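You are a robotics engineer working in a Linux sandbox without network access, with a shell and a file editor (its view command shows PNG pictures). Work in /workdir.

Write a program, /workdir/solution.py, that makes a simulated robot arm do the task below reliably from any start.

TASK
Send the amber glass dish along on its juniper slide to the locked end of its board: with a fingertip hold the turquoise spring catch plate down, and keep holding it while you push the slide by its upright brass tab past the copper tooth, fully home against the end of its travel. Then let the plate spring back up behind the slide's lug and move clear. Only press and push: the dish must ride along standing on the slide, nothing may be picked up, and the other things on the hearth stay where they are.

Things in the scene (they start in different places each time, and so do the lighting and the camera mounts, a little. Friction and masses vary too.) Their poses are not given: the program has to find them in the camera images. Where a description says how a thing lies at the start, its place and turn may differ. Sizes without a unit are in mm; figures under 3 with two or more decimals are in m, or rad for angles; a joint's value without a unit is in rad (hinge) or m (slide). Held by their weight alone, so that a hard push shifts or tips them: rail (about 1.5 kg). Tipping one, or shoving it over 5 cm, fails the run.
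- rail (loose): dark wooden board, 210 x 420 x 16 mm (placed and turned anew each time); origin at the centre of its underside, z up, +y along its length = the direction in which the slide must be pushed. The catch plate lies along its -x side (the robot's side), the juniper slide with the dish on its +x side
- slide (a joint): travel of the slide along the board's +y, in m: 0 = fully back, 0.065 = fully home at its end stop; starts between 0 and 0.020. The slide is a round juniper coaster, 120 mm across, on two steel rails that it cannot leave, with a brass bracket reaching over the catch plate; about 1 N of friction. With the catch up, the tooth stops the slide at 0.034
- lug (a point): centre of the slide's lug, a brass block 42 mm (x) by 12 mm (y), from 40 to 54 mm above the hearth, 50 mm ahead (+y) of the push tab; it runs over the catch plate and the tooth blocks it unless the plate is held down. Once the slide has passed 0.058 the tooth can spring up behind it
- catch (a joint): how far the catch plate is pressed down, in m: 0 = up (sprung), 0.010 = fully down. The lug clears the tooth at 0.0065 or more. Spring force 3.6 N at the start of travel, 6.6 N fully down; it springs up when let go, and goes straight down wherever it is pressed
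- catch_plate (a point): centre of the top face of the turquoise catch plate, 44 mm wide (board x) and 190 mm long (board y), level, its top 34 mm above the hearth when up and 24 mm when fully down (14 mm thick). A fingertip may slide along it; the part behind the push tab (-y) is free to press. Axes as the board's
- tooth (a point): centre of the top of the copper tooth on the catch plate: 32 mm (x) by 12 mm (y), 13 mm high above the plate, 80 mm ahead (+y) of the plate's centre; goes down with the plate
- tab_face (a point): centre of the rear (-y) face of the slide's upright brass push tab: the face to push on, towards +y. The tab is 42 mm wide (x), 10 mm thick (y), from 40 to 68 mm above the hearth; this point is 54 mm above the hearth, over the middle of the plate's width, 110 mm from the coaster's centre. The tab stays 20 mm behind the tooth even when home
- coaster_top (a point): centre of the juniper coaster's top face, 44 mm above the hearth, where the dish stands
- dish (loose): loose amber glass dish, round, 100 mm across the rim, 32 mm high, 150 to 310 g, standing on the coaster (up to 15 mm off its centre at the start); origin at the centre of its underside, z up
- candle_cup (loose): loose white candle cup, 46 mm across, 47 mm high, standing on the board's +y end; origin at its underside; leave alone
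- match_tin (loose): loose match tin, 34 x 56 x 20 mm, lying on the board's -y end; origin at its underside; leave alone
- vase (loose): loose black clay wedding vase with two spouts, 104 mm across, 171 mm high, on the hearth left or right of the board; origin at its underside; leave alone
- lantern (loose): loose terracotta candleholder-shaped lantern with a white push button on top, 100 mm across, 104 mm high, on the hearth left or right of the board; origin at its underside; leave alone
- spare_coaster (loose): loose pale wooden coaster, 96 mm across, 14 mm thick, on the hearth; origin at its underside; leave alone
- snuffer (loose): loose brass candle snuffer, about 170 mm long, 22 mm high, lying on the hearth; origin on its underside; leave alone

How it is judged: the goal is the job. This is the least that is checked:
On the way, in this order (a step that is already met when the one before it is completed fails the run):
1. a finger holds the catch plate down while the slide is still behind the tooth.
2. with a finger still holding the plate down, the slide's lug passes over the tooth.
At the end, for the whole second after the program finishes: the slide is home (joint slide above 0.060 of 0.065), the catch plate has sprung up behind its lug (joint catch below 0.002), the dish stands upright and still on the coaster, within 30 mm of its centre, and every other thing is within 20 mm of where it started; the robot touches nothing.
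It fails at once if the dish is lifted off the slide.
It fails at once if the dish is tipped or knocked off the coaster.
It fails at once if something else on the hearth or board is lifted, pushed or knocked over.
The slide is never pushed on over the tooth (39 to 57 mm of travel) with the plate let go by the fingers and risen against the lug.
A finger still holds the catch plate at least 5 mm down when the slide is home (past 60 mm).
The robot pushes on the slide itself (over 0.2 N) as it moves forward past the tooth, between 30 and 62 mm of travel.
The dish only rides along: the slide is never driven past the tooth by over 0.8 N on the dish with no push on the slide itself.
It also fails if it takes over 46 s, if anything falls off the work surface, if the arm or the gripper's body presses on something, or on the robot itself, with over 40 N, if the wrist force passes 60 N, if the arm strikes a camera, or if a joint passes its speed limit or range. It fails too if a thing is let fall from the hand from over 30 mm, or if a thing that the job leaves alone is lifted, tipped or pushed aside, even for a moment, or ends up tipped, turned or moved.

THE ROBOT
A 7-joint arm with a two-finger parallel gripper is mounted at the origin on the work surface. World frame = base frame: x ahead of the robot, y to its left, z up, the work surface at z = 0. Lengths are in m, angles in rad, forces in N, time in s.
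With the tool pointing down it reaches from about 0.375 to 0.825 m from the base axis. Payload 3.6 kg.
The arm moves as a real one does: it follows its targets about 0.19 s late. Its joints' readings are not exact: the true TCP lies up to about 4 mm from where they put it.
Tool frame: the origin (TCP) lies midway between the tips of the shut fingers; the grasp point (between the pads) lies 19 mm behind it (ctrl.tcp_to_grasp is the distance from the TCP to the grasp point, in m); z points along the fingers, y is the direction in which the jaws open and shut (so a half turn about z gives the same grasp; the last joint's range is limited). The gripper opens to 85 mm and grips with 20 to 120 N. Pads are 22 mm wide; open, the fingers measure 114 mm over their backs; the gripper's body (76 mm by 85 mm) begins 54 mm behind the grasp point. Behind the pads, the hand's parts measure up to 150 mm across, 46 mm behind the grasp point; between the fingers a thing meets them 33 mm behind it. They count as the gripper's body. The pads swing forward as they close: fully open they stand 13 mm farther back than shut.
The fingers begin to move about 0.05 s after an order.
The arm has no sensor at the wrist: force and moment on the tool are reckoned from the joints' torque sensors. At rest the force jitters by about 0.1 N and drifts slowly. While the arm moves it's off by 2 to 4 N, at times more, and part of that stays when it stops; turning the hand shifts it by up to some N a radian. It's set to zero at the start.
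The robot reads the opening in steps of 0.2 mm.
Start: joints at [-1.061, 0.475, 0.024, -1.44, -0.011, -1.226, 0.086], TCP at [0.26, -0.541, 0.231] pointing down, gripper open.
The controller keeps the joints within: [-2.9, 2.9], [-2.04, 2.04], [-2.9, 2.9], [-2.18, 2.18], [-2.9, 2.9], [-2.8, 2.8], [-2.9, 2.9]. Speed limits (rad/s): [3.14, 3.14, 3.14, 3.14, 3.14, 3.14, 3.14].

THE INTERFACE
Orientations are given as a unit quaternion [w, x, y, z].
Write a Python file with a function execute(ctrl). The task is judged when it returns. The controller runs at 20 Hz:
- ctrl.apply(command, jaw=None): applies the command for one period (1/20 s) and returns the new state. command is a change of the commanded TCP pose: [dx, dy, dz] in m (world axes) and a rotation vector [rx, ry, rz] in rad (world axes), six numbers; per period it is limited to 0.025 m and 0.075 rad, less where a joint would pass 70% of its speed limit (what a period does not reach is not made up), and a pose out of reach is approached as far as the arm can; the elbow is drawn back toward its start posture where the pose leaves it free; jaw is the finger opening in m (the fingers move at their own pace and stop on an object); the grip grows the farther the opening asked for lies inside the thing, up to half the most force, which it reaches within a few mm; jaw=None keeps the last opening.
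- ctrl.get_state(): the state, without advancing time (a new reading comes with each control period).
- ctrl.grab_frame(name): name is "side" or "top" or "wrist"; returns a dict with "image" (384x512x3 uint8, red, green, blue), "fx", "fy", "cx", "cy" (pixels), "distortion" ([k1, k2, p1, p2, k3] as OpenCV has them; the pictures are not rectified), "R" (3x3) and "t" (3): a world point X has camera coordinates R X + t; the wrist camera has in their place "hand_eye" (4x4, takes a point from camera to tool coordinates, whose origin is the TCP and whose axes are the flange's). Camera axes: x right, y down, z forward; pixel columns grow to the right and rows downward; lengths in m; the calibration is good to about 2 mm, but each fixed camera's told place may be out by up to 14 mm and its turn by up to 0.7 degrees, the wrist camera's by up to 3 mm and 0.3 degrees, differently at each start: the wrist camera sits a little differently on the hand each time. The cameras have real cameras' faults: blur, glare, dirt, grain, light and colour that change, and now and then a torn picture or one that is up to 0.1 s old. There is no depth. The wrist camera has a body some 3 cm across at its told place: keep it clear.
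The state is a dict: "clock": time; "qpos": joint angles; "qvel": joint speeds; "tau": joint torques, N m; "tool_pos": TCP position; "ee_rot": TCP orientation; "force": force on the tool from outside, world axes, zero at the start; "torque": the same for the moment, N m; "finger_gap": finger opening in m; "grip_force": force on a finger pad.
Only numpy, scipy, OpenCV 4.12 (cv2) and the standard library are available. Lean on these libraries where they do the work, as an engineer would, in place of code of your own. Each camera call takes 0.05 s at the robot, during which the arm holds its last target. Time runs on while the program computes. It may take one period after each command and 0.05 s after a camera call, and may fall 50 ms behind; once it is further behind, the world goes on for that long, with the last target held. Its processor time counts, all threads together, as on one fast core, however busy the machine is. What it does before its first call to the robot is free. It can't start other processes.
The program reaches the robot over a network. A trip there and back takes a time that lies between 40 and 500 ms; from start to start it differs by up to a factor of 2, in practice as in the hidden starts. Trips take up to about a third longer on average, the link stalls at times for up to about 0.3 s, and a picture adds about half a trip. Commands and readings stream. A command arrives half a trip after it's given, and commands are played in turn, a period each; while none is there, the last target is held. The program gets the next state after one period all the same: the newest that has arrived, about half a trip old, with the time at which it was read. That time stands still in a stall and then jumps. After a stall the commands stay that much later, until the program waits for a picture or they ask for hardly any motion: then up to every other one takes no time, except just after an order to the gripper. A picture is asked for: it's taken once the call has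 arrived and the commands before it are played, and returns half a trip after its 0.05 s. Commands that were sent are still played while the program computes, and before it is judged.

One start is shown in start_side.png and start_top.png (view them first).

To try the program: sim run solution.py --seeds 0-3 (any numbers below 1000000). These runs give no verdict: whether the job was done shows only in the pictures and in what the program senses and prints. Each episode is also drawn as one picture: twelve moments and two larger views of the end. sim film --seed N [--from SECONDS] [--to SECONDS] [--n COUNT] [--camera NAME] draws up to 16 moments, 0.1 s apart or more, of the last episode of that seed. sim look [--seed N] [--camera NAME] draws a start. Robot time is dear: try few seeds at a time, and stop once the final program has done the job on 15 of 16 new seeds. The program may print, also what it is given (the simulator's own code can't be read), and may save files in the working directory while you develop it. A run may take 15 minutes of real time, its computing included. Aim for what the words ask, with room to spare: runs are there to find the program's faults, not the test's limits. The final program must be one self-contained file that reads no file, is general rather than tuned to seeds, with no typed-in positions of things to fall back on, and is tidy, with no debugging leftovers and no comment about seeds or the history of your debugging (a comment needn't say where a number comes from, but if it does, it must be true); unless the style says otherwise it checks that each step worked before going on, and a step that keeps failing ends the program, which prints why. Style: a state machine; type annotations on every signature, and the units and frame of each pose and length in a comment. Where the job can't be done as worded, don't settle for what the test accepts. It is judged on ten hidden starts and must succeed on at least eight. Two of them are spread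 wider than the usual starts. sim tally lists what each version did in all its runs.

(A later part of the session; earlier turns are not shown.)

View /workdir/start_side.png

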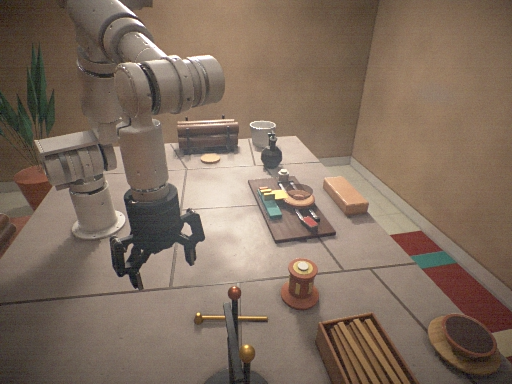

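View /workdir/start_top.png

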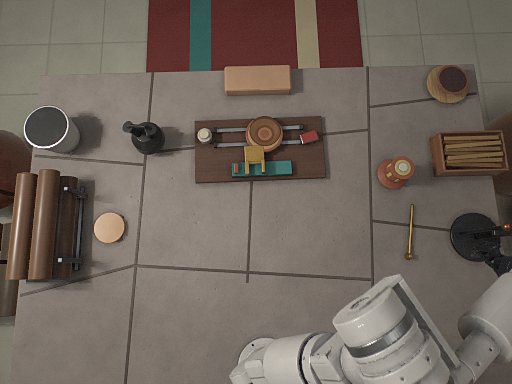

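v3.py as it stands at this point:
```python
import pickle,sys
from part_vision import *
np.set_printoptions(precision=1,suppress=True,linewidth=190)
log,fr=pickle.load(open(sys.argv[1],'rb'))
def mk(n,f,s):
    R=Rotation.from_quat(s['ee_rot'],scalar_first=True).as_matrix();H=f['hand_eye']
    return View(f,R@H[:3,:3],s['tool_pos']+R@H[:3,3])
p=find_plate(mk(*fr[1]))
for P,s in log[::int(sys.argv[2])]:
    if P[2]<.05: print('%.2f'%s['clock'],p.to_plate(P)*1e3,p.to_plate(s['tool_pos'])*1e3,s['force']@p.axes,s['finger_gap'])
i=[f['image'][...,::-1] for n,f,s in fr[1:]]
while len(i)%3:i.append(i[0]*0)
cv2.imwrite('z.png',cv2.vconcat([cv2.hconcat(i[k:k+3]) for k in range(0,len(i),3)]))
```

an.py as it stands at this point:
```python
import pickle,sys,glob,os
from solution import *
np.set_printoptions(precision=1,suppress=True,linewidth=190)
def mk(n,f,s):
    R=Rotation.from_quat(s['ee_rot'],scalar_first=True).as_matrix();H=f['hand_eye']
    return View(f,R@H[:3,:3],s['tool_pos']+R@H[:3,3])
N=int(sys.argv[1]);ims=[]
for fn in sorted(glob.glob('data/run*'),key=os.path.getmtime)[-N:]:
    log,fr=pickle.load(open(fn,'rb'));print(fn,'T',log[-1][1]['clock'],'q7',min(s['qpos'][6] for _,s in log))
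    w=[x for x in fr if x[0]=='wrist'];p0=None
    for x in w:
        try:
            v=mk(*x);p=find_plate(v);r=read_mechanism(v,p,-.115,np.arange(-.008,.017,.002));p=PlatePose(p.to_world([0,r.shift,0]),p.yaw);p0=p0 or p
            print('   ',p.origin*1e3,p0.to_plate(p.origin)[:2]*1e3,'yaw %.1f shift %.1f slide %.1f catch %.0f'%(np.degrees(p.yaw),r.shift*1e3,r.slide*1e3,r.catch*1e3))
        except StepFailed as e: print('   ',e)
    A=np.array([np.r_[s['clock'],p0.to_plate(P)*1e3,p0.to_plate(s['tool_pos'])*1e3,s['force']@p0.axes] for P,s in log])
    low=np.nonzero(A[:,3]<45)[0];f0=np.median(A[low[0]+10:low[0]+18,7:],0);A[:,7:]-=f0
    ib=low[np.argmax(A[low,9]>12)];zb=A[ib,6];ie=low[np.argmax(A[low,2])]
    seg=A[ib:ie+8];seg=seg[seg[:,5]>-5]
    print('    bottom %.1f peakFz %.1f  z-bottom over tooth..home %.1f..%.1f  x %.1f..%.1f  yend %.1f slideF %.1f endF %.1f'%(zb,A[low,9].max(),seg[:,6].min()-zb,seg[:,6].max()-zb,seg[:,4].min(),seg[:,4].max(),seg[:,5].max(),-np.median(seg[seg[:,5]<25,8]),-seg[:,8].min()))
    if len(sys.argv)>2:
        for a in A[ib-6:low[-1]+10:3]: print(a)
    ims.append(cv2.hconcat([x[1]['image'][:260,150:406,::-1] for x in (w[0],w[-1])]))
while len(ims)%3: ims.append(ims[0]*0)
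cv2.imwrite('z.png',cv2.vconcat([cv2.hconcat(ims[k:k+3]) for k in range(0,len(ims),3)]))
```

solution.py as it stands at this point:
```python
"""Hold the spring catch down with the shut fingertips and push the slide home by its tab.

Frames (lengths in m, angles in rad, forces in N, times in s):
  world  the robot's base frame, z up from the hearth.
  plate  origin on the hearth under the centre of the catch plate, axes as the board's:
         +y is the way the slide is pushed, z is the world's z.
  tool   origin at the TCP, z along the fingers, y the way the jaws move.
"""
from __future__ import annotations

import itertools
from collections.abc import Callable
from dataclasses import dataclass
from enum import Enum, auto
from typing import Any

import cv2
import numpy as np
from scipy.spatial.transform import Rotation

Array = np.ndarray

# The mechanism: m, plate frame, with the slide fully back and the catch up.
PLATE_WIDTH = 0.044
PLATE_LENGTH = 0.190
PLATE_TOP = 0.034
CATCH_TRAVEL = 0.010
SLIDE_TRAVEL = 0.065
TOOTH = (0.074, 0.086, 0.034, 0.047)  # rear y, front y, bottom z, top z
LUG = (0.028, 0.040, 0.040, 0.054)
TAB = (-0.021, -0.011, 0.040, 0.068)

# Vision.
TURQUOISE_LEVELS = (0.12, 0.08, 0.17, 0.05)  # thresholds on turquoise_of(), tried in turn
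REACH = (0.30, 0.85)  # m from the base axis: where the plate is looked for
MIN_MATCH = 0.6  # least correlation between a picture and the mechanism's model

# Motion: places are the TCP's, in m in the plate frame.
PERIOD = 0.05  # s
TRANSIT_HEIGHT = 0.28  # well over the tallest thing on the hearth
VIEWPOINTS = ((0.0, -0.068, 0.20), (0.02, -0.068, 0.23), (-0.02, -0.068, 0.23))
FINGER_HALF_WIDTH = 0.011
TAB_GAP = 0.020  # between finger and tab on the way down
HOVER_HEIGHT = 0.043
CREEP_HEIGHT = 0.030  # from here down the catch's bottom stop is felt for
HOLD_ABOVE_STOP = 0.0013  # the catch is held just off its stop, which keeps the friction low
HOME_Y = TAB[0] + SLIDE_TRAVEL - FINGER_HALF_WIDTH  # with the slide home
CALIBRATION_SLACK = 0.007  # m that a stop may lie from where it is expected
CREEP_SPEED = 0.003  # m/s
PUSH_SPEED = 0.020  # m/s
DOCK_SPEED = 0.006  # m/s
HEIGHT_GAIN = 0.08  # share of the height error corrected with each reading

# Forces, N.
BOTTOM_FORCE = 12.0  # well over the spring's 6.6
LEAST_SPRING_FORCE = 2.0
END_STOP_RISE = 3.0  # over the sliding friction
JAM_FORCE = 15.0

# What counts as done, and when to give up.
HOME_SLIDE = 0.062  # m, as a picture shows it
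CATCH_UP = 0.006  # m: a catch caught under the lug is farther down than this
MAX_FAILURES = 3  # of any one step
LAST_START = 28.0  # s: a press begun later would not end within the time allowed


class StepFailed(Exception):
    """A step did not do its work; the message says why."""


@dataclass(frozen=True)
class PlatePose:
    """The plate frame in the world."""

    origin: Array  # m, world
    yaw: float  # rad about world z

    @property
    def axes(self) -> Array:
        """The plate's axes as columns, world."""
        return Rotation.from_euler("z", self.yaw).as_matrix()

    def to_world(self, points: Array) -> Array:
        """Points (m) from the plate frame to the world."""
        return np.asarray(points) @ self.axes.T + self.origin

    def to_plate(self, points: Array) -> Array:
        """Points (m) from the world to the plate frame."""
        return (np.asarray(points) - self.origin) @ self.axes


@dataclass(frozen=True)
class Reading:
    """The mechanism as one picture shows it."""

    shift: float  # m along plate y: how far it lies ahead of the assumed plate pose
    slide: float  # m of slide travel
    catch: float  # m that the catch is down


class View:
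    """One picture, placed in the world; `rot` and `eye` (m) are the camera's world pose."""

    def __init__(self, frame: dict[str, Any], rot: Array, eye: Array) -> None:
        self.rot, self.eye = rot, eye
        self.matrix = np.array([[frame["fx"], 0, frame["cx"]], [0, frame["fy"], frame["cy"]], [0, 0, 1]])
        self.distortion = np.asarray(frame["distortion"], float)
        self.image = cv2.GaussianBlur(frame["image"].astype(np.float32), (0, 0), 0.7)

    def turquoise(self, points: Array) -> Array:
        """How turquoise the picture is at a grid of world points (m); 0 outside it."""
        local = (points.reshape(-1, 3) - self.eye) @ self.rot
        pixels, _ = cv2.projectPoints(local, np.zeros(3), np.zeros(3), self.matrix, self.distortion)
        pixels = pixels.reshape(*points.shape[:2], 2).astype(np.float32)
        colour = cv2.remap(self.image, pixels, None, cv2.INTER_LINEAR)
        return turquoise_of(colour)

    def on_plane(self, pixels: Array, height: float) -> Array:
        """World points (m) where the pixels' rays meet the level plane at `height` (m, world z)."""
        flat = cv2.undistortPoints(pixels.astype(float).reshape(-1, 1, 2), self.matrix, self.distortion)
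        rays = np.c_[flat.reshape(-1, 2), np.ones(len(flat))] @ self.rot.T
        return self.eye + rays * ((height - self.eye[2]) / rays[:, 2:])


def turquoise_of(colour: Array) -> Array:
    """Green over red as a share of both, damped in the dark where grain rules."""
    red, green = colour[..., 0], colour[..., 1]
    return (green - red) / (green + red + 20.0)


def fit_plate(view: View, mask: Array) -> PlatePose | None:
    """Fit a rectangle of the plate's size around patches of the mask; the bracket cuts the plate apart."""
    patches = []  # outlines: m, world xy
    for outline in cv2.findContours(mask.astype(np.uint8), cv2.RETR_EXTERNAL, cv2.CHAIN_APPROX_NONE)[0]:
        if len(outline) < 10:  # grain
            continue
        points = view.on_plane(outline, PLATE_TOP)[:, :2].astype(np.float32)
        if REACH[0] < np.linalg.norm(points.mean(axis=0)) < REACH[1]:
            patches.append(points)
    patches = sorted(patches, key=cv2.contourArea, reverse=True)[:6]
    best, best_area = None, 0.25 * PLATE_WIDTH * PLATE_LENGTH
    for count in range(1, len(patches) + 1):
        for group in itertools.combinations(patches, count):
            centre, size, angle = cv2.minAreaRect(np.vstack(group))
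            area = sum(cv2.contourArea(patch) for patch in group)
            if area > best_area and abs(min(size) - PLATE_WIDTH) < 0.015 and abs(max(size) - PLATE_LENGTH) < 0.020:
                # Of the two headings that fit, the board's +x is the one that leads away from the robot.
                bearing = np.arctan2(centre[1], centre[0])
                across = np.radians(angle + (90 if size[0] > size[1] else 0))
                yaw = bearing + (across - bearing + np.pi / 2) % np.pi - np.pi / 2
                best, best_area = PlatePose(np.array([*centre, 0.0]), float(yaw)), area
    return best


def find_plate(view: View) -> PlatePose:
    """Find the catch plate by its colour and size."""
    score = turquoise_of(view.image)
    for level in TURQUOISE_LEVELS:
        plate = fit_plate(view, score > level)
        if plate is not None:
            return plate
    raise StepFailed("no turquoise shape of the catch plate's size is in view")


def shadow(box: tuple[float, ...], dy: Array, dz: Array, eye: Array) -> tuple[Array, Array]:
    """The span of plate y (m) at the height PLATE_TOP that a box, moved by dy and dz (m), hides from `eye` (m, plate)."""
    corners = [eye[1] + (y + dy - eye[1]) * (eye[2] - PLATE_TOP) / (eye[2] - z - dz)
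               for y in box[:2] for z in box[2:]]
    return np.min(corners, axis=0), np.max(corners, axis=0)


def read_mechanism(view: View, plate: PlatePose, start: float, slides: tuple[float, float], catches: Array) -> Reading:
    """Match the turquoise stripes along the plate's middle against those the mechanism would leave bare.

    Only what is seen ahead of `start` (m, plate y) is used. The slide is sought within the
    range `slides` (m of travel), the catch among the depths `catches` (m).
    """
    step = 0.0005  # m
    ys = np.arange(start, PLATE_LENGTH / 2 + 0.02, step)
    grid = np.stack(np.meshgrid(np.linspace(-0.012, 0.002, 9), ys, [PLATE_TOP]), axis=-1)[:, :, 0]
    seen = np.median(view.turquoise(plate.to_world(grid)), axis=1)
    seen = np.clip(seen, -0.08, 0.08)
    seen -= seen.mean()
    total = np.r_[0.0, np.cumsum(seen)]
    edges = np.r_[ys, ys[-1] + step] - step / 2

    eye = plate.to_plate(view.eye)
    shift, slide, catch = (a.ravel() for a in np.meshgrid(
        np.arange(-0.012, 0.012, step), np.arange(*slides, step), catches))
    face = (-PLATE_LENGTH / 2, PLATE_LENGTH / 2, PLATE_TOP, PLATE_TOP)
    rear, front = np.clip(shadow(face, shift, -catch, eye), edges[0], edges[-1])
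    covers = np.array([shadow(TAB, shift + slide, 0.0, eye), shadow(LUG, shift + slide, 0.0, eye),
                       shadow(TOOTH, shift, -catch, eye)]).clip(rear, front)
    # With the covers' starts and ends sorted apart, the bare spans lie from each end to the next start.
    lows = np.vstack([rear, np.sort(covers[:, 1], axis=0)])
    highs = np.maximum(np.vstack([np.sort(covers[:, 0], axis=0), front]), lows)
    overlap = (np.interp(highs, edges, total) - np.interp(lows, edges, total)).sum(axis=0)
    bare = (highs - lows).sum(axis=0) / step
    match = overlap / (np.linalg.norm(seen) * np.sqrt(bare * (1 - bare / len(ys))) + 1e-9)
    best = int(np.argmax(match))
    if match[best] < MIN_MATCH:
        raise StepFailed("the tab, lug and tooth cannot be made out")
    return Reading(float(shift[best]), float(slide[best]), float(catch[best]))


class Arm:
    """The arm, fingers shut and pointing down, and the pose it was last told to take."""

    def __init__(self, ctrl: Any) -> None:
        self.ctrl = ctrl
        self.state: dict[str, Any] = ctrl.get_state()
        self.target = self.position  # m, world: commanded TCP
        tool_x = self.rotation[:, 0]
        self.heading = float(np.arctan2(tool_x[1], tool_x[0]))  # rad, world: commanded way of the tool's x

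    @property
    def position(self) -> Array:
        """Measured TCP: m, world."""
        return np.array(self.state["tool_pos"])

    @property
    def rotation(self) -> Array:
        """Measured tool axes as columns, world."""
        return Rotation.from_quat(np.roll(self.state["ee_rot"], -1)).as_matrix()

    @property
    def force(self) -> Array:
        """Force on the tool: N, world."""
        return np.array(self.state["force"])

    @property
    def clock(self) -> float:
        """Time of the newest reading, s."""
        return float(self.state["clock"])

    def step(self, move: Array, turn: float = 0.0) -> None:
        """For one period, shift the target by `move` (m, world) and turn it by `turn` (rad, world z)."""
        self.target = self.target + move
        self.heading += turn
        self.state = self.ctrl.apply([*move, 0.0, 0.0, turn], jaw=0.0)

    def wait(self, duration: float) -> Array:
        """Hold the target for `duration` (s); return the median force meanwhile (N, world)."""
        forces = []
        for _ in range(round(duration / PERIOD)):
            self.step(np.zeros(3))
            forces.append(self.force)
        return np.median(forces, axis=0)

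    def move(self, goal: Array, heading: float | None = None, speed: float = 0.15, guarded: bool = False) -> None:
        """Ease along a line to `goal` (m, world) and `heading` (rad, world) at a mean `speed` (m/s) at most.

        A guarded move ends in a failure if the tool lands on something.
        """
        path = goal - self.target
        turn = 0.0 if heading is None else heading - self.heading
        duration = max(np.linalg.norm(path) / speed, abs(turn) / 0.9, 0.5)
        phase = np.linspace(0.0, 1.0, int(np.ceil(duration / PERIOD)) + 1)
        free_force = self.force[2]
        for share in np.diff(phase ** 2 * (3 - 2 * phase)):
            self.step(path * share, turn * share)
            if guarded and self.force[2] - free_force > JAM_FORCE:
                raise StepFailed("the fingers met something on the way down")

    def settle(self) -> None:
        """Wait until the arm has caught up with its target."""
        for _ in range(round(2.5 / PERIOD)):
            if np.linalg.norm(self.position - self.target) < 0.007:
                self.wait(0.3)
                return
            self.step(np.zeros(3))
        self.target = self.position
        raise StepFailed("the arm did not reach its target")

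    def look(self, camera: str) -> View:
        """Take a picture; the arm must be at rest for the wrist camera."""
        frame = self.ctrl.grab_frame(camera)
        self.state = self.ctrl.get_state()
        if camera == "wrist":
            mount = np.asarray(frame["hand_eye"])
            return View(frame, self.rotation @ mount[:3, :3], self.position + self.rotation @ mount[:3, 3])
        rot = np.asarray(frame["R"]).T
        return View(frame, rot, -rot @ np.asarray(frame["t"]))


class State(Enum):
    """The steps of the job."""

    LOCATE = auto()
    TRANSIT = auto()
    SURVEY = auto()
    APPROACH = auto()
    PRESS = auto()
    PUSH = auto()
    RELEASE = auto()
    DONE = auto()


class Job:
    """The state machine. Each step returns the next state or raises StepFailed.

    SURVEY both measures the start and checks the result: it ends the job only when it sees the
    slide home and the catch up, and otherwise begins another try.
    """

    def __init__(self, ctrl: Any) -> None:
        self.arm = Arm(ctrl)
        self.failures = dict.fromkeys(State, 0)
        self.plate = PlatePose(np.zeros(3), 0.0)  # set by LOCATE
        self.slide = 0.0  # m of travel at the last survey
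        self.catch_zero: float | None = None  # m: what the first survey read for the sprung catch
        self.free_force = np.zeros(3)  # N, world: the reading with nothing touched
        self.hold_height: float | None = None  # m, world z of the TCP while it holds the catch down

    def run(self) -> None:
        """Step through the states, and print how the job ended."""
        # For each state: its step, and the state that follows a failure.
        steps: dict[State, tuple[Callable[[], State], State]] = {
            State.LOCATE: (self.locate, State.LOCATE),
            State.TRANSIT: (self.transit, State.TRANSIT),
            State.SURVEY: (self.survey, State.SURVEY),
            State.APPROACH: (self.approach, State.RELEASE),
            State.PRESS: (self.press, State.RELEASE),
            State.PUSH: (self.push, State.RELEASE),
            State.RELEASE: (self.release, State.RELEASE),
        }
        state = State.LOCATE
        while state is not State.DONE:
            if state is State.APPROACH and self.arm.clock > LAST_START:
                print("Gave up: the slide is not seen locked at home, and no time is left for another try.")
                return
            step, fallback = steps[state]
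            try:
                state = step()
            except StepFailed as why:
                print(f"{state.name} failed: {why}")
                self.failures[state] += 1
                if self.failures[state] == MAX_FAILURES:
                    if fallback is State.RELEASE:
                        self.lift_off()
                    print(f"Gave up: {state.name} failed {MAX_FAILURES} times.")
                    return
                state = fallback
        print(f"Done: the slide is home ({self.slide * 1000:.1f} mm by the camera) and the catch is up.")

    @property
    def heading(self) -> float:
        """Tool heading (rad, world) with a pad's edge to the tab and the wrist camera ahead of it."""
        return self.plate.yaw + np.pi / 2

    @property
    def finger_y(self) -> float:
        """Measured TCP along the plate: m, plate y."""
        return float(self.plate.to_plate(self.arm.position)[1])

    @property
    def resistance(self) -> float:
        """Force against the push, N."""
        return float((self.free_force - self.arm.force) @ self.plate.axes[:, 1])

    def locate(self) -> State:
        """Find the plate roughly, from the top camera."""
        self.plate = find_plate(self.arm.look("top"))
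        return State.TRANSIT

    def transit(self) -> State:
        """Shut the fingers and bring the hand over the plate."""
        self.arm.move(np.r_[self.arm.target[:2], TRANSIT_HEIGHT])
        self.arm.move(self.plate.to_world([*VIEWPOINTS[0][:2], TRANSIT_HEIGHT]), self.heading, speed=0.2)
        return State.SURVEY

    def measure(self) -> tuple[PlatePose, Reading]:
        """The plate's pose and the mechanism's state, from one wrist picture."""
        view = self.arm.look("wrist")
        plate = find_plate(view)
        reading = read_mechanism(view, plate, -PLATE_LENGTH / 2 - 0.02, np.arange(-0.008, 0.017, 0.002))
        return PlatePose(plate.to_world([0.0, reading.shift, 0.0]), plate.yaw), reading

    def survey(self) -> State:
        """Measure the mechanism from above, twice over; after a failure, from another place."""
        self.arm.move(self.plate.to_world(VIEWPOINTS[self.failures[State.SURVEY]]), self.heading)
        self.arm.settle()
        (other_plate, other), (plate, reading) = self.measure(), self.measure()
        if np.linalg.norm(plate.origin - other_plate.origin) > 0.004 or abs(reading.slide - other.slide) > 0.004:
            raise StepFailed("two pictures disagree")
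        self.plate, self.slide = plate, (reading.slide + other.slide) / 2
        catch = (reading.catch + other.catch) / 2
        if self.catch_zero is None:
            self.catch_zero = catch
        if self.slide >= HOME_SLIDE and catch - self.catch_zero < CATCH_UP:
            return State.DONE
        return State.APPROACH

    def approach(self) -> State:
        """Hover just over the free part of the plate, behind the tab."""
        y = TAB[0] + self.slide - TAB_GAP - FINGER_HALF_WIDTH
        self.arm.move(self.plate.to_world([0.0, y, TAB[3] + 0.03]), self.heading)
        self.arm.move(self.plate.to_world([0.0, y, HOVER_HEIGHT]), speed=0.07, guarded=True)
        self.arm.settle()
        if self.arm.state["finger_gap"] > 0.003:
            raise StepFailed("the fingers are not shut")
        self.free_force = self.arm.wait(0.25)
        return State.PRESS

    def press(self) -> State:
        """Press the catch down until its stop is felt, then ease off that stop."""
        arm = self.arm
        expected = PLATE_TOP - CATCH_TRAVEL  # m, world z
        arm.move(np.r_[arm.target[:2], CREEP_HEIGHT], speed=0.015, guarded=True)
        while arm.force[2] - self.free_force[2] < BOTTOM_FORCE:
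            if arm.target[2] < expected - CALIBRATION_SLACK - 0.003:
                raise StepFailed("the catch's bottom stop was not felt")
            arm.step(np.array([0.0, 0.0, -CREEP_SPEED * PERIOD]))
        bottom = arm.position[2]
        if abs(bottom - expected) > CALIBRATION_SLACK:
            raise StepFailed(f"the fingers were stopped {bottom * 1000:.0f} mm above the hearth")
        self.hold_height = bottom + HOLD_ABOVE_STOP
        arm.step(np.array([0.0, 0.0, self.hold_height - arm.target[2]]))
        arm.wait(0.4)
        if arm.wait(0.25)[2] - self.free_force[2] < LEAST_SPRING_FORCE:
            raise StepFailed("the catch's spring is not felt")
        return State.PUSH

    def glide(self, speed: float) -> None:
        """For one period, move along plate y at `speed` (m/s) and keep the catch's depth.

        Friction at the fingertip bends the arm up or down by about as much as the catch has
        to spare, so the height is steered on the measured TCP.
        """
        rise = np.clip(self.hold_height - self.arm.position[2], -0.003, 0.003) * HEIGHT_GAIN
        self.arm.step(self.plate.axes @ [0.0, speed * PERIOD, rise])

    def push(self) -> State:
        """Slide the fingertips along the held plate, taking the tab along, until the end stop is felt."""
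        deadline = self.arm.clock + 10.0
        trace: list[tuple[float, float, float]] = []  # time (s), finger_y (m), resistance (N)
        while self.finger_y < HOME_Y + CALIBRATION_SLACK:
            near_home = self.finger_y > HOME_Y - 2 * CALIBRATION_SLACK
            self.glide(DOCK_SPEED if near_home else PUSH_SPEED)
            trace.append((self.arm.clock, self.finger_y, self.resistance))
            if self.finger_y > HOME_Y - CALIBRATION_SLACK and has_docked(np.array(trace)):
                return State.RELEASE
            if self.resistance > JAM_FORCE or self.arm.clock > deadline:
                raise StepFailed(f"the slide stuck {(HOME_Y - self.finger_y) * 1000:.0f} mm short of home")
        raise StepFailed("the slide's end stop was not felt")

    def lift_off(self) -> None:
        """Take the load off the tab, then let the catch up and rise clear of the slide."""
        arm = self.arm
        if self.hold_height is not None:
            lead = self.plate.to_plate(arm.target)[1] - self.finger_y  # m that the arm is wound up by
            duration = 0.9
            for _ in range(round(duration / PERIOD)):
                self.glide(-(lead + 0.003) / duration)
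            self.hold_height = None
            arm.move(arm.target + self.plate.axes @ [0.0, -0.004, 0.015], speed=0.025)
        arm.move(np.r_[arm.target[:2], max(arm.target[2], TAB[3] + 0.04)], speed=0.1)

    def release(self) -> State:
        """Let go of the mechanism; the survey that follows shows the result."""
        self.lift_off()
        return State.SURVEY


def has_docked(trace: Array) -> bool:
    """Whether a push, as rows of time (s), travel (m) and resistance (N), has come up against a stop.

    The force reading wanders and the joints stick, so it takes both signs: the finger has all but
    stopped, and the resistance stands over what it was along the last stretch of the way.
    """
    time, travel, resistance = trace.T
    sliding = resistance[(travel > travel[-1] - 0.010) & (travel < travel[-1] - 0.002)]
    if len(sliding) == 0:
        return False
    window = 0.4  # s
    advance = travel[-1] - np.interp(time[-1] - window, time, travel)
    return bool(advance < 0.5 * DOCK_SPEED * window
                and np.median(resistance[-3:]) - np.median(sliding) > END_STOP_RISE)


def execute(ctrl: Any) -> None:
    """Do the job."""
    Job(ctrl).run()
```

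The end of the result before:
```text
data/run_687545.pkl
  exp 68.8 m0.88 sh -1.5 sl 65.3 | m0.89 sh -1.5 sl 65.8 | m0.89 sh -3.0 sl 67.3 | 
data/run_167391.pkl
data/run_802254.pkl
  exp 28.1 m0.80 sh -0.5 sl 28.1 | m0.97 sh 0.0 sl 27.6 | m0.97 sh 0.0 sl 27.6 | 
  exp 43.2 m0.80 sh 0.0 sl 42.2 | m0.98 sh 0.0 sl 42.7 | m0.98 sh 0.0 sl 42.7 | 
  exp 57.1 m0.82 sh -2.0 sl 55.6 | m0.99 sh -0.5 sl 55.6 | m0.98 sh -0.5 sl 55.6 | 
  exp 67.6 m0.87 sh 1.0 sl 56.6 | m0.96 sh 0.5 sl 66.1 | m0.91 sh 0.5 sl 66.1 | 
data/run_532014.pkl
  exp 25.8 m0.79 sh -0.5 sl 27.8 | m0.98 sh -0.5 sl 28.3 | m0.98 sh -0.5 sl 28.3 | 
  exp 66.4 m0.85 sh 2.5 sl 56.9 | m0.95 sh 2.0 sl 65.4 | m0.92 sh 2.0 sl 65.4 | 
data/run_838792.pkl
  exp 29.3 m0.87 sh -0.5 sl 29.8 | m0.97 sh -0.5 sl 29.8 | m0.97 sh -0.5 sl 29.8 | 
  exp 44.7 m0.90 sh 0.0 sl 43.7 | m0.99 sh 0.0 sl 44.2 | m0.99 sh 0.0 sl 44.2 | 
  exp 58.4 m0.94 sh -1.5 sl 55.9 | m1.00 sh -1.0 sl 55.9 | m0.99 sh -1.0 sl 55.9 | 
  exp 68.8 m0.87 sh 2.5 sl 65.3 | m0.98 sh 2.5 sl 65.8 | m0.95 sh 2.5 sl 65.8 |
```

```bash
cd /workdir; python3 - <<'E'
s=open('solution.py').read()
def rep(a,b):
    global s
    assert s.count(a)==1,(a,s.count(a)); s=s.replace(a,b)
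def between(a,b,new):
    global s
    i=s.index(a);j=s.index(b,i);s=s[:i]+new+s[j:]
rep('''by its tab.

''','''by its tab.

The board grips the hearth hardly more than a sliding fingertip grips the catch plate. So:
  * during the push the jaws work open and shut a little; the tips then slip mostly sideways,
    in opposite directions, and drag the board along much less;
  * the end stop cannot be told by force, and the wrist camera measures the slide's travel instead.

''')
rep("MIN_MATCH = 0.6 ","MIN_MATCH = 0.75 ")
between("FINGER_HALF_WIDTH =","# What counts as done",'''LANE_X = -0.004  # a little off the plate's middle, away from the dish
FINGER_REACH = 0.015  # from the TCP to the tab's face when the finger pushes it
TAB_GAP = 0.013  # between finger and tab on the way down
HOVER_HEIGHT = 0.043
CREEP_HEIGHT = 0.030  # from here down the catch's bottom stop is felt for
HOLD_ABOVE_STOP = 0.0014  # the catch is held just off its stop, which keeps the friction low
HEIGHT_SLACK = 0.007  # m that the stop may lie from where it is expected
CREEP_SPEED = 0.003  # m/s
PUSH_SPEED = 0.011  # m/s
DOCK_SPEED = 0.004  # m/s
STEER_GAIN = 0.08  # share of the lane and height errors corrected each period
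JAW_CYCLE = (0.0055, 0.010, 0.015, 0.010, 0.0055, 0.001)  # m of opening, one per period

# The push: m of slide travel.
CHECKPOINTS = (0.027, 0.044)  # before the tooth and over it
SEATED = SLIDE_TRAVEL + 0.002  # aimed at, so that the slide ends against its stop
MAX_LAG = 0.008  # of the slide behind the finger; more means the board moves instead

# Forces, N.
BOTTOM_FORCE = 12.0  # well over the spring's 6.6
LEAST_SPRING_FORCE = 2.0
JAM_FORCE = 15.0

''')
rep("HOME_SLIDE = 0.062  # m, as a picture shows it\n","HOME_CLOSE_UP = 0.064  # m of slide travel, seen while the catch is held\nHOME_SURVEYED = 0.062  # m of slide travel, seen from the viewpoint\n")
rep("self.slide >= HOME_SLIDE","self.slide >= HOME_SURVEYED")
between("def read_mechanism","    step = 0.0005",'''def read_mechanism(view: View, plate: PlatePose, start: float,
                   shifts: tuple[float, float], slides: tuple[float, float], catches: Array) -> Reading:
    """Match the turquoise stripes along the plate's middle against those the mechanism would leave bare.

    Only what is seen ahead of `start` (m, plate y) is used. The Reading is sought within the ranges
    `shifts` and `slides` and among the depths `catches` (all m).
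    """
''')
rep("np.arange(-0.012, 0.012, step)","np.arange(*shifts, step)")
rep("PLATE_LENGTH / 2 + 0.02, step)","PLATE_LENGTH / 2 + shifts[1] + 0.01, step)")
rep("read_mechanism(view, plate, -PLATE_LENGTH / 2 - 0.02, np.arange(-0.008, 0.017, 0.002))","read_mechanism(view, plate, -PLATE_LENGTH / 2 - 0.02, (-0.012, 0.012),\n                                 (-0.004, SLIDE_TRAVEL + 0.005), np.arange(-0.008, 0.017, 0.002))")
rep('''turn: float = 0.0) -> None:
        """For one period, shift the target by `move` (m, world) and turn it by `turn` (rad, world z)."""''','''turn: float = 0.0, jaw: float = 0.0) -> None:
        """For one period, shift the target by `move` (m, world), turn it (rad, world z) and set the `jaw` (m)."""''')
rep("turn], jaw=0.0)","turn], jaw=jaw)")
rep('"""The arm, fingers shut and pointing down,','"""The arm, fingers pointing down,')
rep("# m of travel at the last survey","# m of travel, as last known")
rep("TAB_GAP - FINGER_HALF_WIDTH","TAB_GAP - FINGER_REACH")
rep("[0.0, y, TAB[3] + 0.03]","[LANE_X, y, TAB[3] + 0.03]");rep("[0.0, y, HOVER_HEIGHT]","[LANE_X, y, HOVER_HEIGHT]")
s=s.replace("CALIBRATION_SLACK","HEIGHT_SLACK")
between("    def glide","    def release",'''    def glide(self, speed: float, jaw: float = 0.0) -> None:
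        """For one period, move along plate y at `speed` (m/s), keeping the lane and the catch's depth.

        Friction at the fingertip bends the arm up or down by about as much as the catch has
        to spare, so the height is steered on the measured TCP. `jaw` is the opening, m.
        """
        x, _, z = self.plate.to_plate(self.arm.position)
        across, rise = np.clip([LANE_X - x, self.hold_height - z], -0.003, 0.003) * STEER_GAIN
        self.arm.step(self.plate.axes @ [across, speed * PERIOD, rise], jaw=jaw)

    def advance(self, goal: float) -> None:
        """Work the fingertips along the held plate to `goal` (m, plate y), and come to rest."""
        deadline = self.arm.clock + 4.0 + (goal - self.finger_y) / PUSH_SPEED
        coast = 0.0015  # m that the lagging arm runs on
        while (left := goal - self.finger_y) > coast:
            if self.resistance > JAM_FORCE or self.arm.clock > deadline:
                raise StepFailed("the fingers are stuck")
            self.glide(float(np.clip(left, DOCK_SPEED, PUSH_SPEED)), next(self.jaw_cycle))
        for _ in range(round(0.4 / PERIOD)):
            self.glide(0.0, next(self.jaw_cycle))

    def watch_slide(self, expected: float) -> float:
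        """The slide's travel (m) seen close up while the catch is held, or the `expected` if glare hides it."""
        start = self.finger_y + 0.03  # m, plate y: past the tab, whose brass mirrors the plate
        try:
            return read_mechanism(self.arm.look("wrist"), self.plate, start, (-0.008, 0.025),
                                  (self.slide - 0.004, expected + MAX_LAG),
                                  np.array([CATCH_TRAVEL - HOLD_ABOVE_STOP])).slide
        except StepFailed as why:
            print(f"PUSH goes on by the arm's own reading: {why}")
            return expected

    def push(self) -> State:
        """Push the slide home by its tab in stages, seeing after each that it has kept up with the finger."""
        origin = TAB[0] - FINGER_REACH  # m, plate y: the TCP pushing a slide of no travel
        stages = [stage for stage in CHECKPOINTS if stage > self.slide + 0.004] + [SEATED, SEATED]
        for stage in stages:
            self.advance(origin + stage)
            expected = min(self.finger_y - origin, SLIDE_TRAVEL)
            self.slide = self.watch_slide(expected)
            if stage == SEATED and self.slide >= HOME_CLOSE_UP:
                return State.RELEASE
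            if expected - self.slide > MAX_LAG:
                raise StepFailed(f"the slide stays at {self.slide * 1000:.0f} mm while the finger moves on")
            origin = self.finger_y - self.slide
        raise StepFailed(f"the slide stops at {self.slide * 1000:.0f} mm")

    def lift_off(self) -> None:
        """Take the load off the tab, then let the catch up and rise clear of the slide."""
        arm = self.arm
        if self.hold_height is not None:
            lead = self.plate.to_plate(arm.target)[1] - self.finger_y  # m that the arm is wound up by
            duration = 0.6  # s
            for _ in range(round(duration / PERIOD)):
                self.glide(-lead / duration)
            self.hold_height = None
            arm.move(arm.target + self.plate.axes @ [0.0, -0.005, 0.015], speed=0.025)
        arm.move(np.r_[arm.target[:2], max(arm.target[2], TAB[3] + 0.04)], speed=0.1)

''')
between("def has_docked","def execute","")
rep("while it holds the catch down\n","while it holds the catch down\n        self.jaw_cycle = itertools.cycle(JAW_CYCLE)\n")
open('solution.py','w').write(s)
a=open('an.py').read()
a=a.replace("r=read_mechanism(v,p,-.115,","r=read_mechanism(v,p,-.115,(-.012,.012),(-.004,.07),")
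a=a.replace("        try:\n","""        if x[2]['tool_pos'][2]<.05:
            y=p0.to_plate(x[2]['tool_pos'])[1]
            try: r=read_mechanism(mk(*x),p0,y+.03,(-.008,.025),(y+.02,y+.044),np.array([.0086]));print('      close y %.1f shift %.1f slide %.1f'%(y*1e3,r.shift*1e3,r.slide*1e3))
            except StepFailed as e: print(e)
            continue
        try:
""")
a=a.replace("for x in (w[0],w[-1])","for x in (w[0],w[-3],w[-1])").replace("%3","%2").replace("k+3","k+2").replace("len(ims),3","len(ims),2")
open('an.py','w').write(a)
E
cat solution.py logger.py > dev.py; sim run dev.py --seeds 5,7,8,9 || sim run dev.py --seeds 7-9; python3 an.py 4
```

View /workdir/z.png

```text
seed 5: ran (28.15 s, 0.11 s of it while the program computed)
  peaks (forces smoothed over 0.04 s; joint_speed as a share of its limit): {'wrist_N': 18.16, 'joint_speed': 0.25}
  printed:
    Done: the slide is home (64.2 mm by the camera) and the catch is up.
    data/run_532014.pkl
seed 7: ran (27.32 s, 0.11 s of it while the program computed)
  peaks (forces smoothed over 0.04 s; joint_speed as a share of its limit): {'wrist_N': 16.85, 'joint_speed': 0.24}
  printed:
    Done: the slide is home (64.8 mm by the camera) and the catch is up.
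    data/run_355829.pkl
seed 8: ran (28.62 s)
  peaks (forces smoothed over 0.04 s; joint_speed as a share of its limit): {'wrist_N': 23.5, 'joint_speed': 0.21}
  printed:
    Done: the slide is home (64.8 mm by the camera) and the catch is up.
    data/run_027134.pkl
seed 9: ran (27.26 s, 0.05 s of it while the program computed)
  peaks (forces smoothed over 0.04 s; joint_speed as a share of its limit): {'wrist_N': 15.48, 'joint_speed': 0.3}
  printed:
    Done: the slide is home (65.5 mm by the camera) and the catch is up.
    data/run_366923.pkl
seed 5 drawn, picture: /workdir/pics/film_12_5.png
seed 7 drawn, picture: /workdir/pics/film_12_7.png
seed 8 drawn, picture: /workdir/pics/film_12_8.png
seed 9 drawn, picture: /workdir/pics/film_12_9.png
4 run
data/run_355829.pkl T 25.625 q7 -1.3336668337368616
    [440.4  19.8   0. ] [0. 0.] yaw -16.3 shift -0.5 slide 6.0 catch -2
    [440.9  20.2   0. ] [0.3 0.5] yaw -16.1 shift 0.5 slide 6.0 catch -2
      close y -6.6 shift 0.0 slide 28.9
      close y 8.8 shift 0.5 slide 43.3
      close y 32.0 shift 1.0 slide 66.0
    [442.2  21.5   0. ] [1.2 2.2] yaw -16.1 shift 1.0 slide 64.5 catch -4
    [442.4  21.4   0. ] [1.4 2.2] yaw -16.9 shift 1.0 slide 65.0 catch -4
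    bottom 23.6 peakFz 15.8  z-bottom over tooth..home 1.0..1.7  x -5.4..-2.1  yend 31.9 slideF 3.4 endF 7.3
data/run_366923.pkl T 25.475 q7 -2.162057237027171
    [ 462.9 -122.9    0. ] [0. 0.] yaw 15.6 shift 0.0 slide 14.0 catch -2
    [ 465.2 -123.1    0. ] [ 2.2 -0.8] yaw 15.4 shift -0.5 slide 14.0 catch -2
      close y -8.4 shift -1.5 slide 28.6
      close y 8.2 shift -1.5 slide 44.7
      close y 30.5 shift -1.0 slide 66.0
    [ 463.3 -122.     0. ] [0.7 0.8] yaw 15.0 shift 0.5 slide 66.0 catch -4
    [ 463.3 -121.5    0. ] [0.7 1.3] yaw 14.9 shift 0.0 slide 65.0 catch -2
    bottom 23.6 peakFz 16.7  z-bottom over tooth..home 1.1..2.0  x -5.2..-0.4  yend 30.5 slideF 2.6 endF 8.5
data/run_532014.pkl T 26.3417 q7 -1.4742108847380513
    [499.3 -25.1   0. ] [0. 0.] yaw -12.9 shift 0.0 slide 1.0 catch 0
    [499.2 -25.4   0. ] [-0.  -0.3] yaw -13.0 shift 0.0 slide 1.0 catch 0
      close y -8.1 shift -1.0 slide 30.4
      close y 6.0 shift -0.5 slide 44.0
      close y 29.9 shift 2.0 slide 64.9
    [501.9 -22.7   0. ] [2.  2.9] yaw -13.6 shift 0.5 slide 64.0 catch -2
    [501.8 -22.8   0. ] [1.9 2.7] yaw -13.7 shift 0.5 slide 64.5 catch -2
    bottom 23.5 peakFz 20.1  z-bottom over tooth..home 1.0..1.7  x -6.0..-2.4  yend 29.9 slideF 2.8 endF 4.9
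data/run_027134.pkl T 26.8583 q7 -1.6494286645414242
    [550.9 139.3   0. ] [0. 0.] yaw 16.0 shift 0.0 slide 17.5 catch -2
    [550.9 139.3   0. ] [-0. -0.] yaw 15.8 shift 0.0 slide 17.5 catch -2
      close y -7.8 shift -0.5 slide 27.7
      close y 10.3 shift 2.0 slide 42.3
      close y 35.2 shift 2.0 slide 66.2
    [547.1 142.8   0. ] [-2.7  4.4] yaw 14.8 shift 1.0 slide 64.5 catch -2
    [547.1 142.4   0. ] [-2.7  4. ] yaw 14.8 shift 1.5 slide 65.0 catch -4
    bottom 23.5 peakFz 21.5  z-bottom over tooth..home 0.3..2.8  x -8.0..-0.3  yend 35.2 slideF 2.4 endF 5.9
```

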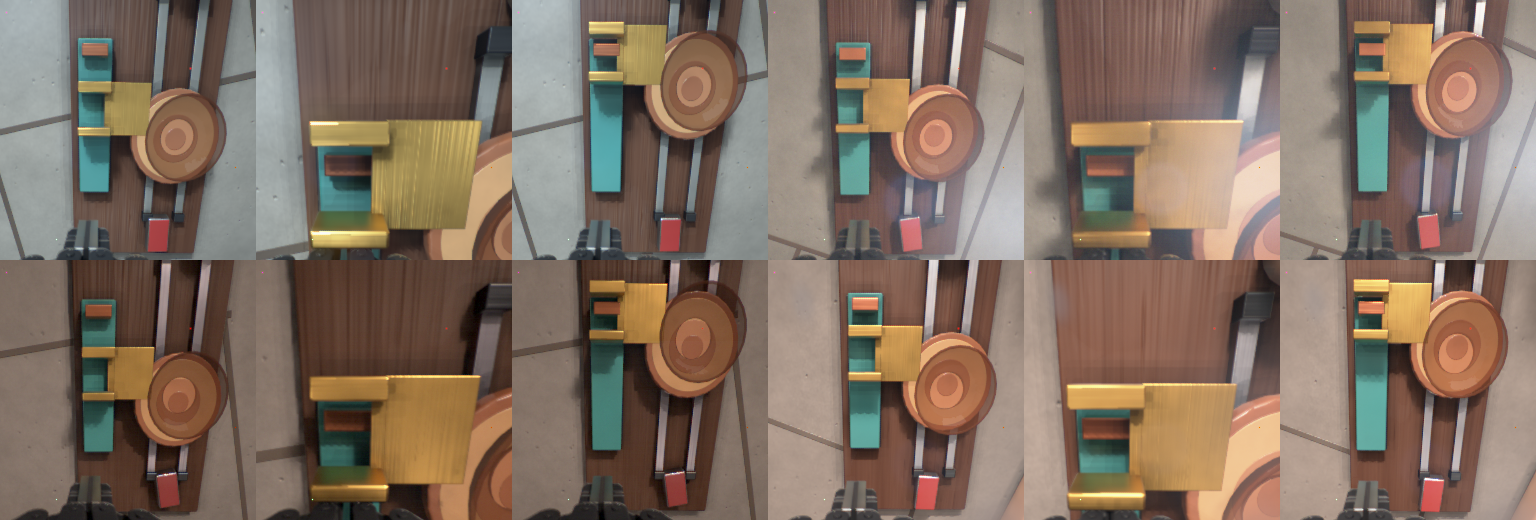

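```bash
cd /workdir; python3 v3.py data/run_027134.pkl 1 | awk '$1>12.5 && $1<23.5' | awk 'NR<20 || (NR>70 && NR<135)'| cut -c1-85; echo; python3 v3.py data/run_366923.pkl 1 | awk '$1>17.5 && $1<18.5' | cut -c1-85
```

View /workdir/pics/film_12_8.png

```text
12.53 [ -4.1 -31.5  24.9] [ -5.6 -31.4  23.5] [ 7.8  5.7 12.2] 0.0
12.59 [ -4.1 -31.5  24.9] [ -5.6 -31.4  23.5] [ 7.9  5.7 11. ] 0.0
12.64 [ -4.1 -31.5  24.9] [ -5.6 -31.4  23.6] [ 7.9  5.7 10.1] 0.0
12.69 [ -4.1 -31.5  24.9] [ -5.6 -31.4  23.6] [7.9 5.6 9.5] 0.0
12.73 [ -4.1 -31.5  24.9] [ -5.6 -31.4  23.6] [8.  5.5 8.9] 0.0
12.79 [ -4.1 -31.5  24.9] [ -5.6 -31.4  23.6] [7.9 5.4 8.2] 0.0
12.83 [ -4. -31.  25.] [ -5.6 -31.4  23.6] [8.  5.4 7.7] 0.0
12.88 [ -3.9 -30.4  25.1] [ -5.6 -31.4  23.6] [8.1 5.4 6.8] 0.0
12.93 [ -3.8 -29.9  25.2] [ -5.6 -31.4  23.6] [8.3 5.4 6.5] 0.0
12.99 [ -3.6 -29.3  25.3] [ -5.6 -31.4  23.7] [8.3 5.4 6.3] 0.0
13.03 [ -3.5 -28.8  25.4] [ -5.6 -31.4  23.7] [8.3 5.6 6.3] 0.0
13.08 [ -3.4 -28.2  25.5] [ -5.6 -31.4  23.8] [8.1 5.3 6. ] 0.000459
13.13 [ -3.3 -27.7  25.5] [ -5.4 -31.4  23.9] [8.9 5.4 6. ] 0.005661
13.17 [ -3.2 -27.1  25.6] [ -5.2 -31.3  24. ] [9.7 5.2 6. ] 0.009333000000000001
13.24 [ -3.1 -26.6  25.7] [ -4.9 -31.1  24.3] [9.3 4.2 5.8] 0.013464
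13.29 [ -3.  -26.   25.7] [ -5.3 -31.1  24.2] [9.2 5.6 5. ] 0.008721
13.34 [ -2.9 -25.5  25.8] [ -5.4 -31.1  24.3] [8.9 5.1 5.1] 0.0042840000000000005
13.39 [ -2.8 -24.9  25.8] [ -5.9 -31.   24.3] [8.3 4.8 5.1] 0.002754
13.44 [ -2.7 -24.4  25.9] [ -7.  -31.   24.3] [5.3 5.4 5.7] 0.006732
16.36 [-5.6 -5.2 22.5] [-4.6 -7.8 23.8] [ 7.8  2.8 14.3] 0.010098000000000001
16.40 [-5.6 -4.6 22.6] [-4.6 -7.9 23.8] [ 7.8  2.8 14.9] 0.010098000000000001
16.45 [-5.6 -4.1 22.7] [-5.7 -7.9 23.7] [ 3.5  4.3 21.4] 0.0068850000000000005
16.50 [-5.4 -3.5 22.8] [-5.7 -7.8 23.7] [ 4.5  3.  16.5] 0.002295
16.56 [-5.3 -3.  22.9] [-4.8 -7.7 23.7] [ 8.2  2.1 15.5] 0.004437
16.61 [-5.2 -2.4 23. ] [-3.2 -7.6 23.9] [16.9  1.5  9.2] 0.008721
16.64 [-5.3 -1.9 23.1] [-2.8 -7.3 23.8] [17.1  2.7 10.5] 0.011169
16.70 [-5.4 -1.3 23.1] [-3.7 -6.4 23.8] [ 9.2  1.3 16.4] 0.012546
16.76 [-5.4 -0.8 23.2] [-6.  -6.5 23.7] [ 2.8  4.3 20.3] 0.0068850000000000005
16.81 [-5.3 -0.2 23.3] [-6.1 -6.3 23.7] [ 6.2  3.3 12.7] 0.002295
16.86 [-5.1  0.3 23.4] [-5.6 -6.  23.8] [ 7.6  2.2 10.5] 0.004437
16.90 [-5.   0.9 23.5] [-4.3 -6.  23.9] [11.2  2.2  8.4] 0.007803
16.96 [-4.9  1.4 23.6] [-3.6 -5.2 23.9] [14.9  1.7  7.2] 0.013464
17.00 [-5.   2.  23.6] [-4.6 -4.5 23.8] [ 7.2  0.6 15.4] 0.012546
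17.05 [-4.9  2.5 23.7] [-6.3 -4.5 23.8] [ 5.2  3.4 15.1] 0.007803
17.11 [-4.7  3.1 23.8] [-6.4 -4.  23.8] [7.8 2.4 6.5] 0.002295
17.14 [-4.5  3.6 23.9] [-6.3 -3.7 23.8] [8.2 2.5 8.5] 0.002754
17.20 [-4.4  4.2 24. ] [-5.8 -3.1 23.9] [ 7.5  2.5 10.4] 0.007803
17.25 [-4.2  4.7 24.1] [-4.5 -2.9 23.9] [14.1  1.6  5.9] 0.012240000000000001
17.31 [-4.2  5.3 24.1] [-5.9 -2.4 23.9] [ 8.2  2.7 10.1] 0.011475
17.35 [-4.   5.8 24.2] [-6.4 -2.1 23.9] [8.4 2.2 8.7] 0.0076500000000000005
17.41 [-3.8  6.4 24.3] [-6.4 -1.2 23.8] [8.3 2.1 5. ] 0.002295
17.45 [-3.6  6.9 24.4] [-6.6 -0.5 23.8] [8.1 2.3 7.2] 0.0038250000000000003
17.50 [-3.4  7.3 24.5] [-7.1 -0.1 23.8] [ 6.4  2.6 10.1] 0.006732
17.55 [-3.2  7.8 24.6] [-7.6  0.2 23.9] [ 4.2  3.  12.1] 0.011169
17.60 [-3.   8.2 24.6] [-8.   0.4 23.9] [6.9 2.2 8.8] 0.013464
17.60 [-2.7  8.6 24.7] [-8.   0.4 23.9] [6.9 2.2 8.8] 0.013464
17.60 [-2.5  9.  24.8] [-8.   0.4 23.9] [6.9 2.2 8.8] 0.013464
17.76 [-2.2  9.4 24.9] [-6.   2.8 24. ] [7.2 1.  4.3] 0.0010710000000000001
17.81 [-2.1  9.7 24.9] [-6.   2.8 24.2] [6.9 1.6 4.3] 0.0010710000000000001
17.86 [-1.9 10.  25. ] [-6.8  3.1 24.3] [1.3 1.4 7. ] 0.0042840000000000005
17.90 [-1.7 10.3 25. ] [-7.2  3.6 24.2] [4.5 2.5 4.9] 0.007803
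17.96 [-1.4 10.5 25.1] [-7.7  4.5 24.1] [2.7 2.1 5.1] 0.013464
18.01 [-1.2 10.7 25.1] [-6.3  4.8 24.3] [8.  1.2 4.6] 0.011322
18.06 [-1.  10.9 25.2] [-4.9  5.  24.7] [8.  3.2 4.6] 0.006732
18.11 [-0.9 11.1 25.2] [-4.8  6.  24.8] [7.6 2.6 4.7] 0.002295
18.13 [-0.9 11.3 25.2] [-4.7  6.5 24.8] [7.9 1.7 4.4] 0.001989
18.20 [-0.8 11.5 25.2] [-5.6  7.2 24.9] [5.3 3.5 5.1] 0.007803
18.26 [-0.7 11.5 25.2] [-6.4  7.9 24.7] [3.8 2.3 4.6] 0.013464
18.31 [-0.5 11.5 25.2] [-5.1  8.1 24.8] [8.9 3.7 4.2] 0.011322
18.36 [-0.4 11.5 25.2] [-3.6  8.2 25.2] [8.8 4.1 4. ] 0.006732
18.40 [-0.4 11.5 25.2] [-3.7  8.5 25.3] [8.8 3.9 3.7] 0.003213
18.46 [-0.5 11.5 25.2] [-3.7  8.9 25.4] [8.5 3.7 3.7] 0.00459
18.50 [-0.5 11.5 25.1] [-4.4  9.1 25.4] [7.6 3.5 4.4] 0.007803
18.56 [-0.5 11.5 25.1] [-5.   9.8 25. ] [4.8 3.9 4.7] 0.013464
18.60 [-0.4 11.5 25.1] [-4.3  9.9 25. ] [9.1 3.6 4.4] 0.012546
18.89 [-0.5 12.1 25. ] [-2.9 10.3 25.3] [8.1 4.7 4.4] 0.009945
18.96 [-0.5 12.6 25. ] [-2.9 10.3 25.3] [8.  4.6 4.4] 0.009945
19.00 [-0.6 13.2 25. ] [-2.4 10.4 25.3] [9.6 4.8 4.7] 0.013464
19.05 [-0.8 13.7 24.9] [-3.3 10.4 25.3] [6.8 4.3 4.3] 0.011475
19.10 [-0.8 14.3 24.9] [-2.9 10.7 25.3] [7.7 3.9 4.6] 0.006732
19.16 [-0.9 14.8 24.9] [-2.9 11.1 25.3] [7.8 3.8 4.6] 0.0021420000000000002
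19.20 [-1.  15.4 24.8] [-2.9 11.4 25.3] [7.5 3.7 4.5] 0.0038250000000000003
19.26 [-1.1 15.9 24.8] [-3.2 11.9 25.3] [7.9 4.  4.6] 0.008721
19.30 [-1.1 16.5 24.7] [-3.8 12.2 25.2] [3.6 2.6 5.4] 0.012393000000000001
19.35 [-1.1 17.  24.7] [-2.9 12.6 25.4] [8.5 3.6 5.1] 0.012546
19.39 [-1.2 17.6 24.7] [-3.  12.8 25.4] [7.2 3.  5.2] 0.008721
19.46 [-1.3 18.1 24.6] [-2.8 13.5 25.4] [7.6 3.6 5.5] 0.002295
19.51 [-1.4 18.7 24.6] [-3.  13.9 25.4] [7.9 3.5 5.4] 0.00459
19.55 [-1.5 19.2 24.5] [-3.4 14.3 25.4] [6.3 2.7 5.1] 0.007803
19.59 [-1.5 19.8 24.5] [-3.4 14.8 25.4] [5.9 3.1 5.1] 0.011169
19.64 [-1.6 20.3 24.5] [-3.1 15.3 25.4] [7.  3.3 4.7] 0.013464
19.70 [-1.6 20.9 24.4] [-2.9 15.8 25.5] [7.2 4.1 5.7] 0.0076500000000000005
19.74 [-1.7 21.4 24.4] [-2.8 16.3 25.5] [7.1 4.  5.5] 0.0042840000000000005

17.52 [ 1.8  9.9 26.3] [-1.   3.6 24.9] [-2.9 -0.5  5.3] 0.005202
17.57 [ 1.7 10.1 26.3] [-0.8  4.1 24.9] [-3.3 -0.3  5.1] 0.001377
17.62 [ 1.6 10.3 26.3] [-0.9  4.3 24.9] [-4.8 -0.   5.2] 0.005202
17.68 [ 1.6 10.5 26.3] [-2.   4.7 24.9] [-5.5 -2.4  5.5] 0.010251
17.73 [ 1.6 10.7 26.3] [-3.3  4.9 24.7] [-5.2  0.6  5.9] 0.013464
17.77 [ 1.7 10.9 26.3] [-1.8  4.8 24.7] [-3.8 -0.5  6.5] 0.010404
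17.82 [ 1.7 11.1 26.4] [-0.9  5.2 24.9] [-3.2 -0.8  5.8] 0.005967
17.88 [ 1.6 11.3 26.4] [-0.7  5.8 24.9] [-4.5  0.5  5.5] 0.001989
17.93 [ 1.6 11.3 26.4] [-0.7  6.1 24.9] [-5.2  0.3  5.7] 0.005814000000000001
17.98 [ 1.5 11.3 26.4] [-0.4  6.4 24.9] [-4.7  0.7  6. ] 0.010251
18.01 [ 1.4 11.3 26.4] [-0.4  6.6 24.9] [-4.5  0.4  6.1] 0.014076
18.07 [ 1.3 11.3 26.4] [-0.4  7.  24.9] [-4.1  0.2  6.1] 0.009792
18.12 [ 1.1 11.3 26.4] [-0.4  7.3 24.9] [-4.2  0.4  5.9] 0.005967
18.18 [ 1.  11.3 26.4] [-0.5  7.6 24.8] [-4.3  0.3  5.8] 0.001989
18.21 [ 0.9 11.3 26.4] [-0.6  7.8 24.8] [-4.3  0.6  6.1] 0.004896
18.27 [ 0.8 11.3 26.4] [-0.7  7.9 24.8] [-4.5  0.9  6. ] 0.010251
```

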